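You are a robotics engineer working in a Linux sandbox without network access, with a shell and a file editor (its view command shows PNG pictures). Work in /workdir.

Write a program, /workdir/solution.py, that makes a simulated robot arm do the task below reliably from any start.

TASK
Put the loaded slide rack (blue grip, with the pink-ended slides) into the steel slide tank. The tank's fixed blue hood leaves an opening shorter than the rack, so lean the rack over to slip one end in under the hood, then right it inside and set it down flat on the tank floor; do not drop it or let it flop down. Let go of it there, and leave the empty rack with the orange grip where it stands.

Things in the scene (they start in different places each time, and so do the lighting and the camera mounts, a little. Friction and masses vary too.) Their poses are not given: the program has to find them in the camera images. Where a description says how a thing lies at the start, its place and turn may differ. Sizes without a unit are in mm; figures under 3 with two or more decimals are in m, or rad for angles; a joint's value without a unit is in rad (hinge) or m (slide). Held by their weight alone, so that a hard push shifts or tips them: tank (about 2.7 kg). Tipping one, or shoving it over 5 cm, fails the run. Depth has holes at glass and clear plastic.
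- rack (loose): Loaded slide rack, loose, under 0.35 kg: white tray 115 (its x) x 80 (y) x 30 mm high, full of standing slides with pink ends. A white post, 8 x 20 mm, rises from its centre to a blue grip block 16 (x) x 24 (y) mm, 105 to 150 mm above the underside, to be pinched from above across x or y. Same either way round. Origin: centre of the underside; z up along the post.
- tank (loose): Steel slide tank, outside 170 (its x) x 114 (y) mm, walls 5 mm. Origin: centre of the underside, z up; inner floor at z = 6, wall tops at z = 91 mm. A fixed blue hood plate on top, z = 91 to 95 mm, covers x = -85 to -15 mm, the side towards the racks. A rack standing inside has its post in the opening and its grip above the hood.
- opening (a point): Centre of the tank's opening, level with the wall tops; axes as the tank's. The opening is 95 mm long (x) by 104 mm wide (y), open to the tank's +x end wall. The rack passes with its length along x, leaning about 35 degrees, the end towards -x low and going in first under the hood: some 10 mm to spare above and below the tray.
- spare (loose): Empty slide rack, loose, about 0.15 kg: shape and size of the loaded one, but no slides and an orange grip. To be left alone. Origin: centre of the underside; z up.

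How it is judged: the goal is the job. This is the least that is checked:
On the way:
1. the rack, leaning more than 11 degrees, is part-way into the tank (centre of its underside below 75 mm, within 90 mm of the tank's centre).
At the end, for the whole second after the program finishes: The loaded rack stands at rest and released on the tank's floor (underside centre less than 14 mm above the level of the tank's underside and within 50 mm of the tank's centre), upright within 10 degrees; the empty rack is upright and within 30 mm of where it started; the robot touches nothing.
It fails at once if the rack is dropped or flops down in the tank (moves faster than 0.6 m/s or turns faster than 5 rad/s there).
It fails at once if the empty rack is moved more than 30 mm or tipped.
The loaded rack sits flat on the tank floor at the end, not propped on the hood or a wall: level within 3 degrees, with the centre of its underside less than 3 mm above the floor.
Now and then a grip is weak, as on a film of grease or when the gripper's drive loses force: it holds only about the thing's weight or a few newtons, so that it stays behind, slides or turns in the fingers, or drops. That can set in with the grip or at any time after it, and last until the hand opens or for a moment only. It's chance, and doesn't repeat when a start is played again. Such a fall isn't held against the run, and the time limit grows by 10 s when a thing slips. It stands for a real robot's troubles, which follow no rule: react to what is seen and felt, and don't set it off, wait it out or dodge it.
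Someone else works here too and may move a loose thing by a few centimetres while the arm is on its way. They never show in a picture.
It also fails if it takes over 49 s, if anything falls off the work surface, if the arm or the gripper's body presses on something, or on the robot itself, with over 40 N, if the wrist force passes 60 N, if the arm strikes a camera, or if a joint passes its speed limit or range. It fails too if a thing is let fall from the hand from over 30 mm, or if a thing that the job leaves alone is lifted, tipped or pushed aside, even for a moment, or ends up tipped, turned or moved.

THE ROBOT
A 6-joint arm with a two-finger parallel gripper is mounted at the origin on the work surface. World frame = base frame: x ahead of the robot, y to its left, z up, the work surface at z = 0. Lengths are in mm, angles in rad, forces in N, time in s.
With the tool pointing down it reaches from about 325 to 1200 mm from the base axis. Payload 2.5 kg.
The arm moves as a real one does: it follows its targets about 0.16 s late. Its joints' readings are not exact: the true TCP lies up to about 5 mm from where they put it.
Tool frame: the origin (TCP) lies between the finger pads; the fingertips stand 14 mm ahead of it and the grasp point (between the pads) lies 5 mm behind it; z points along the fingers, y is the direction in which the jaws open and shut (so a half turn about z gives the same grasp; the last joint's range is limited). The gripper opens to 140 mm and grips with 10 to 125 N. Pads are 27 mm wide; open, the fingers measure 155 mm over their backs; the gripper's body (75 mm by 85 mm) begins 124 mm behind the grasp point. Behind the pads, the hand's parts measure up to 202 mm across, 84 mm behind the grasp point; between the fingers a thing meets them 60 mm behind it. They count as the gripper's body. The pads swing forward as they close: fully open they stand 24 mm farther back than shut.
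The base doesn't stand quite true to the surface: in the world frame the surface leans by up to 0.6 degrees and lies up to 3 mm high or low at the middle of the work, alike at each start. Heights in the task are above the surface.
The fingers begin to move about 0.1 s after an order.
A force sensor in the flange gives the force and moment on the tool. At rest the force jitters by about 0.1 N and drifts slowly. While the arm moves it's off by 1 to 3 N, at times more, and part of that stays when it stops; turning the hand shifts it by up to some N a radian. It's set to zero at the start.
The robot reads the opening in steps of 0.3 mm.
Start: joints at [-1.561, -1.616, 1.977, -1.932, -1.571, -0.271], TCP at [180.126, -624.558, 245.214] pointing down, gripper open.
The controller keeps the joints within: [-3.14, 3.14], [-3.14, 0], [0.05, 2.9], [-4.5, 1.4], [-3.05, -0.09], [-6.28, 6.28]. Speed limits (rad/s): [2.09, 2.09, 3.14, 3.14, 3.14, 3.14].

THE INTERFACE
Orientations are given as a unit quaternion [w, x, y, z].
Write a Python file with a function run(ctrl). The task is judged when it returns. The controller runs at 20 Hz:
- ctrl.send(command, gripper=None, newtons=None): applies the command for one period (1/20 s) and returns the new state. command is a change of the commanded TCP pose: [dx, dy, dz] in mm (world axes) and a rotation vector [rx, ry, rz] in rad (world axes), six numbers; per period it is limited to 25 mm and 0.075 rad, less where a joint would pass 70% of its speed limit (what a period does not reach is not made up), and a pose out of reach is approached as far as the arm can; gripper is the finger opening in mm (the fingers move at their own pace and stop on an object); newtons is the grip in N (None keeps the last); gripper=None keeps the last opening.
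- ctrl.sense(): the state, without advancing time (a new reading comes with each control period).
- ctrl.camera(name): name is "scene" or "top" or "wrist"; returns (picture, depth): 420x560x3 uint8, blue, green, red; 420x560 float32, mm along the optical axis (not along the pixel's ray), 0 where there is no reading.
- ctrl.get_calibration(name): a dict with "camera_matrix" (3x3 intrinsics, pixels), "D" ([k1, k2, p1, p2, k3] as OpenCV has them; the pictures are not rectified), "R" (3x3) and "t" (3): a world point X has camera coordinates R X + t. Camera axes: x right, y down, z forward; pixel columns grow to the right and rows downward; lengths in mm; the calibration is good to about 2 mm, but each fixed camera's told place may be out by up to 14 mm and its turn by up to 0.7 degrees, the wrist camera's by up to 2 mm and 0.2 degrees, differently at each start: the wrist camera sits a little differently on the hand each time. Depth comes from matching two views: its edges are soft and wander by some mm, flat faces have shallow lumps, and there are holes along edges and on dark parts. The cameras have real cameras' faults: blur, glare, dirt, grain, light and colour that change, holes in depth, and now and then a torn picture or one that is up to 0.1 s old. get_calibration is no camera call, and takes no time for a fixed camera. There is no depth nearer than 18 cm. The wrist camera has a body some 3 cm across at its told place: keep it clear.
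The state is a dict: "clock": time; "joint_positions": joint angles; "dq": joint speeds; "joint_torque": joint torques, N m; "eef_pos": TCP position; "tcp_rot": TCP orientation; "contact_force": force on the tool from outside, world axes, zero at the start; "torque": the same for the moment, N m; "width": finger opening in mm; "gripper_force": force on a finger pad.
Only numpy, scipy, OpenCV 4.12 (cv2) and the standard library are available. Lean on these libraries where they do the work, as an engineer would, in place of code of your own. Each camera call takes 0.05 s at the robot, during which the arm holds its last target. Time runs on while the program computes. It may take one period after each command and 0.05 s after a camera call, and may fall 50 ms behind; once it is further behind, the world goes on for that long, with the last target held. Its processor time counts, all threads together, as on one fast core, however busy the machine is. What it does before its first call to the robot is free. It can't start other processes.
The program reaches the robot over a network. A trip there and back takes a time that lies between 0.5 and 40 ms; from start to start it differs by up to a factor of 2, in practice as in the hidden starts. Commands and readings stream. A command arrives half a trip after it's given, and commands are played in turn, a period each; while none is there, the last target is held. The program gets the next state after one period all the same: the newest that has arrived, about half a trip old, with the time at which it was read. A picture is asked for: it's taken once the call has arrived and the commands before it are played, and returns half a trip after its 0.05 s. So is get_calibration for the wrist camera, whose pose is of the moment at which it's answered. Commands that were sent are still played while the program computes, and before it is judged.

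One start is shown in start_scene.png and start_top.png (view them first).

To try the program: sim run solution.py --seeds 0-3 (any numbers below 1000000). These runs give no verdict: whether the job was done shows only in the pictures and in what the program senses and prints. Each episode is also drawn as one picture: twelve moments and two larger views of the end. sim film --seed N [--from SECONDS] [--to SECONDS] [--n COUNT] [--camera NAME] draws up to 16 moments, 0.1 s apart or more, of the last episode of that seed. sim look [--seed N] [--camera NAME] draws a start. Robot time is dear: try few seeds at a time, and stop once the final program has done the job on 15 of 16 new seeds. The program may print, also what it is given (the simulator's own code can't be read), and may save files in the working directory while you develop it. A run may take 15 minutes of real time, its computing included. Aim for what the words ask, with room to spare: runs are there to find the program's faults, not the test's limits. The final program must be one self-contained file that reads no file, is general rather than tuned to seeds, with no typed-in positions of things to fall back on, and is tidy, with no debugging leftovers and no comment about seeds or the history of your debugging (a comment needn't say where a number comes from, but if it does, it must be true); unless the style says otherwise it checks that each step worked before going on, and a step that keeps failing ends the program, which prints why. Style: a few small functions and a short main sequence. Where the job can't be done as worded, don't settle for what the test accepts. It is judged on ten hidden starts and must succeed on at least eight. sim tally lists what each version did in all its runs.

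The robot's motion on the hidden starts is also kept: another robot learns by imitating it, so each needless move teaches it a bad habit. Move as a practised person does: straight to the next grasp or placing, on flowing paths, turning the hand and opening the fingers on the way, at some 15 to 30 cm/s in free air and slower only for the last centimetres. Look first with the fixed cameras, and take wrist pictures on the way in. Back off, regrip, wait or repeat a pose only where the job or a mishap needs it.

View /workdir/start_scene.png

View /workdir/start_top.png

```bash
cd /workdir; ls -la; sim --help; sim run --help; sim look --help; sim film --help; nproc; python3 -c "import matplotlib; print(matplotlib.__version__)"
```

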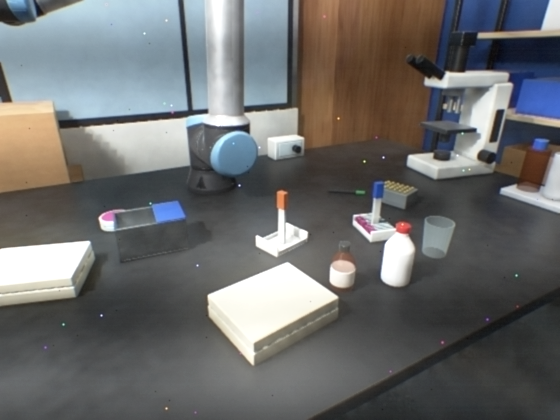

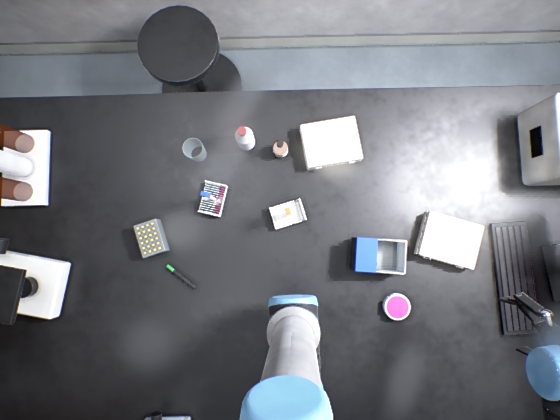

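```text
total 500
drwxr-xr-x  3 agent agent   4096 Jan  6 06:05 .
drwxr-xr-x 23 root  root    4096 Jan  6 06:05 ..
drwxr-xr-x  2 agent agent   4096 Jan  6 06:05 pics
-rw-r--r--  1 agent agent 263102 Jan  1  1970 start_scene.png
-rw-r--r--  1 agent agent 231101 Jan  1  1970 start_top.png
usage: sim [-h] {run,look,film,tally} ...

positional arguments:
  {run,look,film,tally}

options:
  -h, --help            show this help message and exit
usage: sim run [-h] [--seeds SEEDS] [--film] program

positional arguments:
  program

options:
  -h, --help     show this help message and exit
  --seeds SEEDS
  --film
usage: sim look [-h] [--seed SEED] [--camera CAMERA]

options:
  -h, --help       show this help message and exit
  --seed SEED
  --camera CAMERA
usage: sim film [-h] [--seed SEED] [--from START] [--to STOP] [--n N]
                [--camera CAMERA]

options:
  -h, --help       show this help message and exit
  --seed SEED
  --from START
  --to STOP
  --n N
  --camera CAMERA
4
Traceback (most recent call last):
  File "<string>", line 1, in <module>
    import matplotlib; print(matplotlib.__version__)
    ^^^^^^^^^^^^^^^^^
ModuleNotFoundError: No module named 'matplotlib'
```

```bash
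cd /workdir; mkdir -p data; cat > probe.py <<'E'
import numpy as np, pickle, os, time
def run(ctrl):
    d={'s':ctrl.sense()}
    for n in ('top','scene','wrist'):
        d[n]=[ctrl.camera(n) for _ in range(2 if n!='wrist' else 1)]
        d[n+'_cal']=ctrl.get_calibration(n)
    k=len([f for f in os.listdir('data') if f.startswith('p')])
    pickle.dump(d,open(f'data/p{k}.pkl','wb'))
    if k==0:
        print(d['s']); 
        for n in ('top','scene','wrist'): print(n,d[n+'_cal'])
    print(k,ctrl.sense()['clock'])
E
sim run probe.py --seeds 0-7; ls data pics
```

```text
seed 0: ran (1.6 s)
  peaks (forces smoothed over 0.04 s; joint_speed as a share of its limit): {'wrist_N': 0.03, 'joint_speed': 0.0}
  printed:
    1 0.3
seed 1: ran (1.63 s)
  peaks (forces smoothed over 0.04 s; joint_speed as a share of its limit): {'wrist_N': 0.03, 'joint_speed': 0.0}
  printed:
    {'clock': 0.0, 'joint_positions': array([-1.5609992 , -1.61629761,  1.97740074, -1.93190334, -1.57079889,
           -0.27099759]), 'dq': array([-0.00039565,  0.00042913, -0.00161987, -0.00036899,  0.0026932 ,
            0.00141052]), 'joint_torque': array([  0.52247813, -40.54684846, -44.50284757,  -4.29130812,
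             0.06246576,   0.0460364 ]), 'eef_pos': array([ 180.12653927, -624.55883109,  245.21203532]), 'tcp_rot': array([ 2.32067879e-06,  7.99099282e-01, -6.01199083e-01,  1.65957929e-07]), 'contact_force': array([0., 0., 0.]), 'torque': array([0.00793223, 0.00528785, 0.00298895]), 'gripper_force': 0.0, 'width': 140.014}
    top {'camera_matrix': array([[341.8625 ,   0.     , 283.56   ],
           [  0.     , 341.38125, 212.11625],
           [  0.     ,   0.     ,   1.     ]]), 'D': array([-0.05513,  0.06234, -0.00062,  0.00087, -0.02063]), 'R': array([[ 0.01482093, -0.99962625,  0.0229718 ],
           [-0.99725723, -0.01644416, -0.07216376],
           [ 0.07251454, -0.02183926, -0.99712822]]), 't': array([   9.55998875,  514.49847634, 1179.35131912])}
    scene {'camera_matrix': array([[373.12333333,   0.        , 279.5       ],
           [  0.        , 373.12333333, 209.5       ],
           [  0.        ,   0.        ,   1.        ]]), 'D': array([-0.05,  0.06,  0.  ,  0.  ,  0.  ]), 'R': array([[ 0.5123409 ,  0.8585114 , -0.02156326],
           [ 0.35694715, -0.23572142, -0.90389388],
           [-0.78108612,  0.45540486, -0.42721292]]), 't': array([-277.95008021, -131.69098339, 1393.80407221])}
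    wrist {'camera_matrix': array([[341.15375,   0.     , 281.90625],
           [  0.     , 340.78625, 209.00125],
           [  0.     ,   0.     ,   1.     ]]), 'D': array([-5.504e-02,  6.295e-02, -9.800e-04,  9.000e-05, -2.065e-02]), 'R': array([[-9.60888885e-01, -2.76934051e-01, -2.86310892e-04],
           [-2.68942945e-01,  9.32914267e-01,  2.39459106e-01],
           [-6.60472767e-02,  2.30170595e-01, -9.70906409e-01]]), 't': array([ -7.12490923, 600.88562664, 615.74120384])}
    0 0.325
seed 2: ran (1.59 s)
  peaks (forces smoothed over 0.04 s; joint_speed as a share of its limit): {'wrist_N': 0.03, 'joint_speed': 0.0}
  printed:
    2 0.2917
seed 3: ran (1.6 s)
  peaks (forces smoothed over 0.04 s; joint_speed as a share of its limit): {'wrist_N': 0.03, 'joint_speed': 0.0}
  printed:
    3 0.3
seed 4: ran (1.62 s)
  peaks (forces smoothed over 0.04 s; joint_speed as a share of its limit): {'wrist_N': 0.03, 'joint_speed': 0.0}
  printed:
    4 0.3167
seed 5: ran (1.61 s)
  peaks (forces smoothed over 0.04 s; joint_speed as a share of its limit): {'wrist_N': 0.03, 'joint_speed': 0.0}
  printed:
    5 0.3083
seed 6: ran (1.62 s)
  peaks (forces smoothed over 0.04 s; joint_speed as a share of its limit): {'wrist_N': 0.03, 'joint_speed': 0.0}
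  printed:
    6 0.3167
seed 7: ran (1.62 s)
  peaks (forces smoothed over 0.04 s; joint_speed as a share of its limit): {'wrist_N': 0.03, 'joint_speed': 0.0}
  printed:
    7 0.3167
8 run
data:
p0.pkl
p1.pkl
p2.pkl
p3.pkl
p4.pkl
p5.pkl
p6.pkl
p7.pkl

pics:
```

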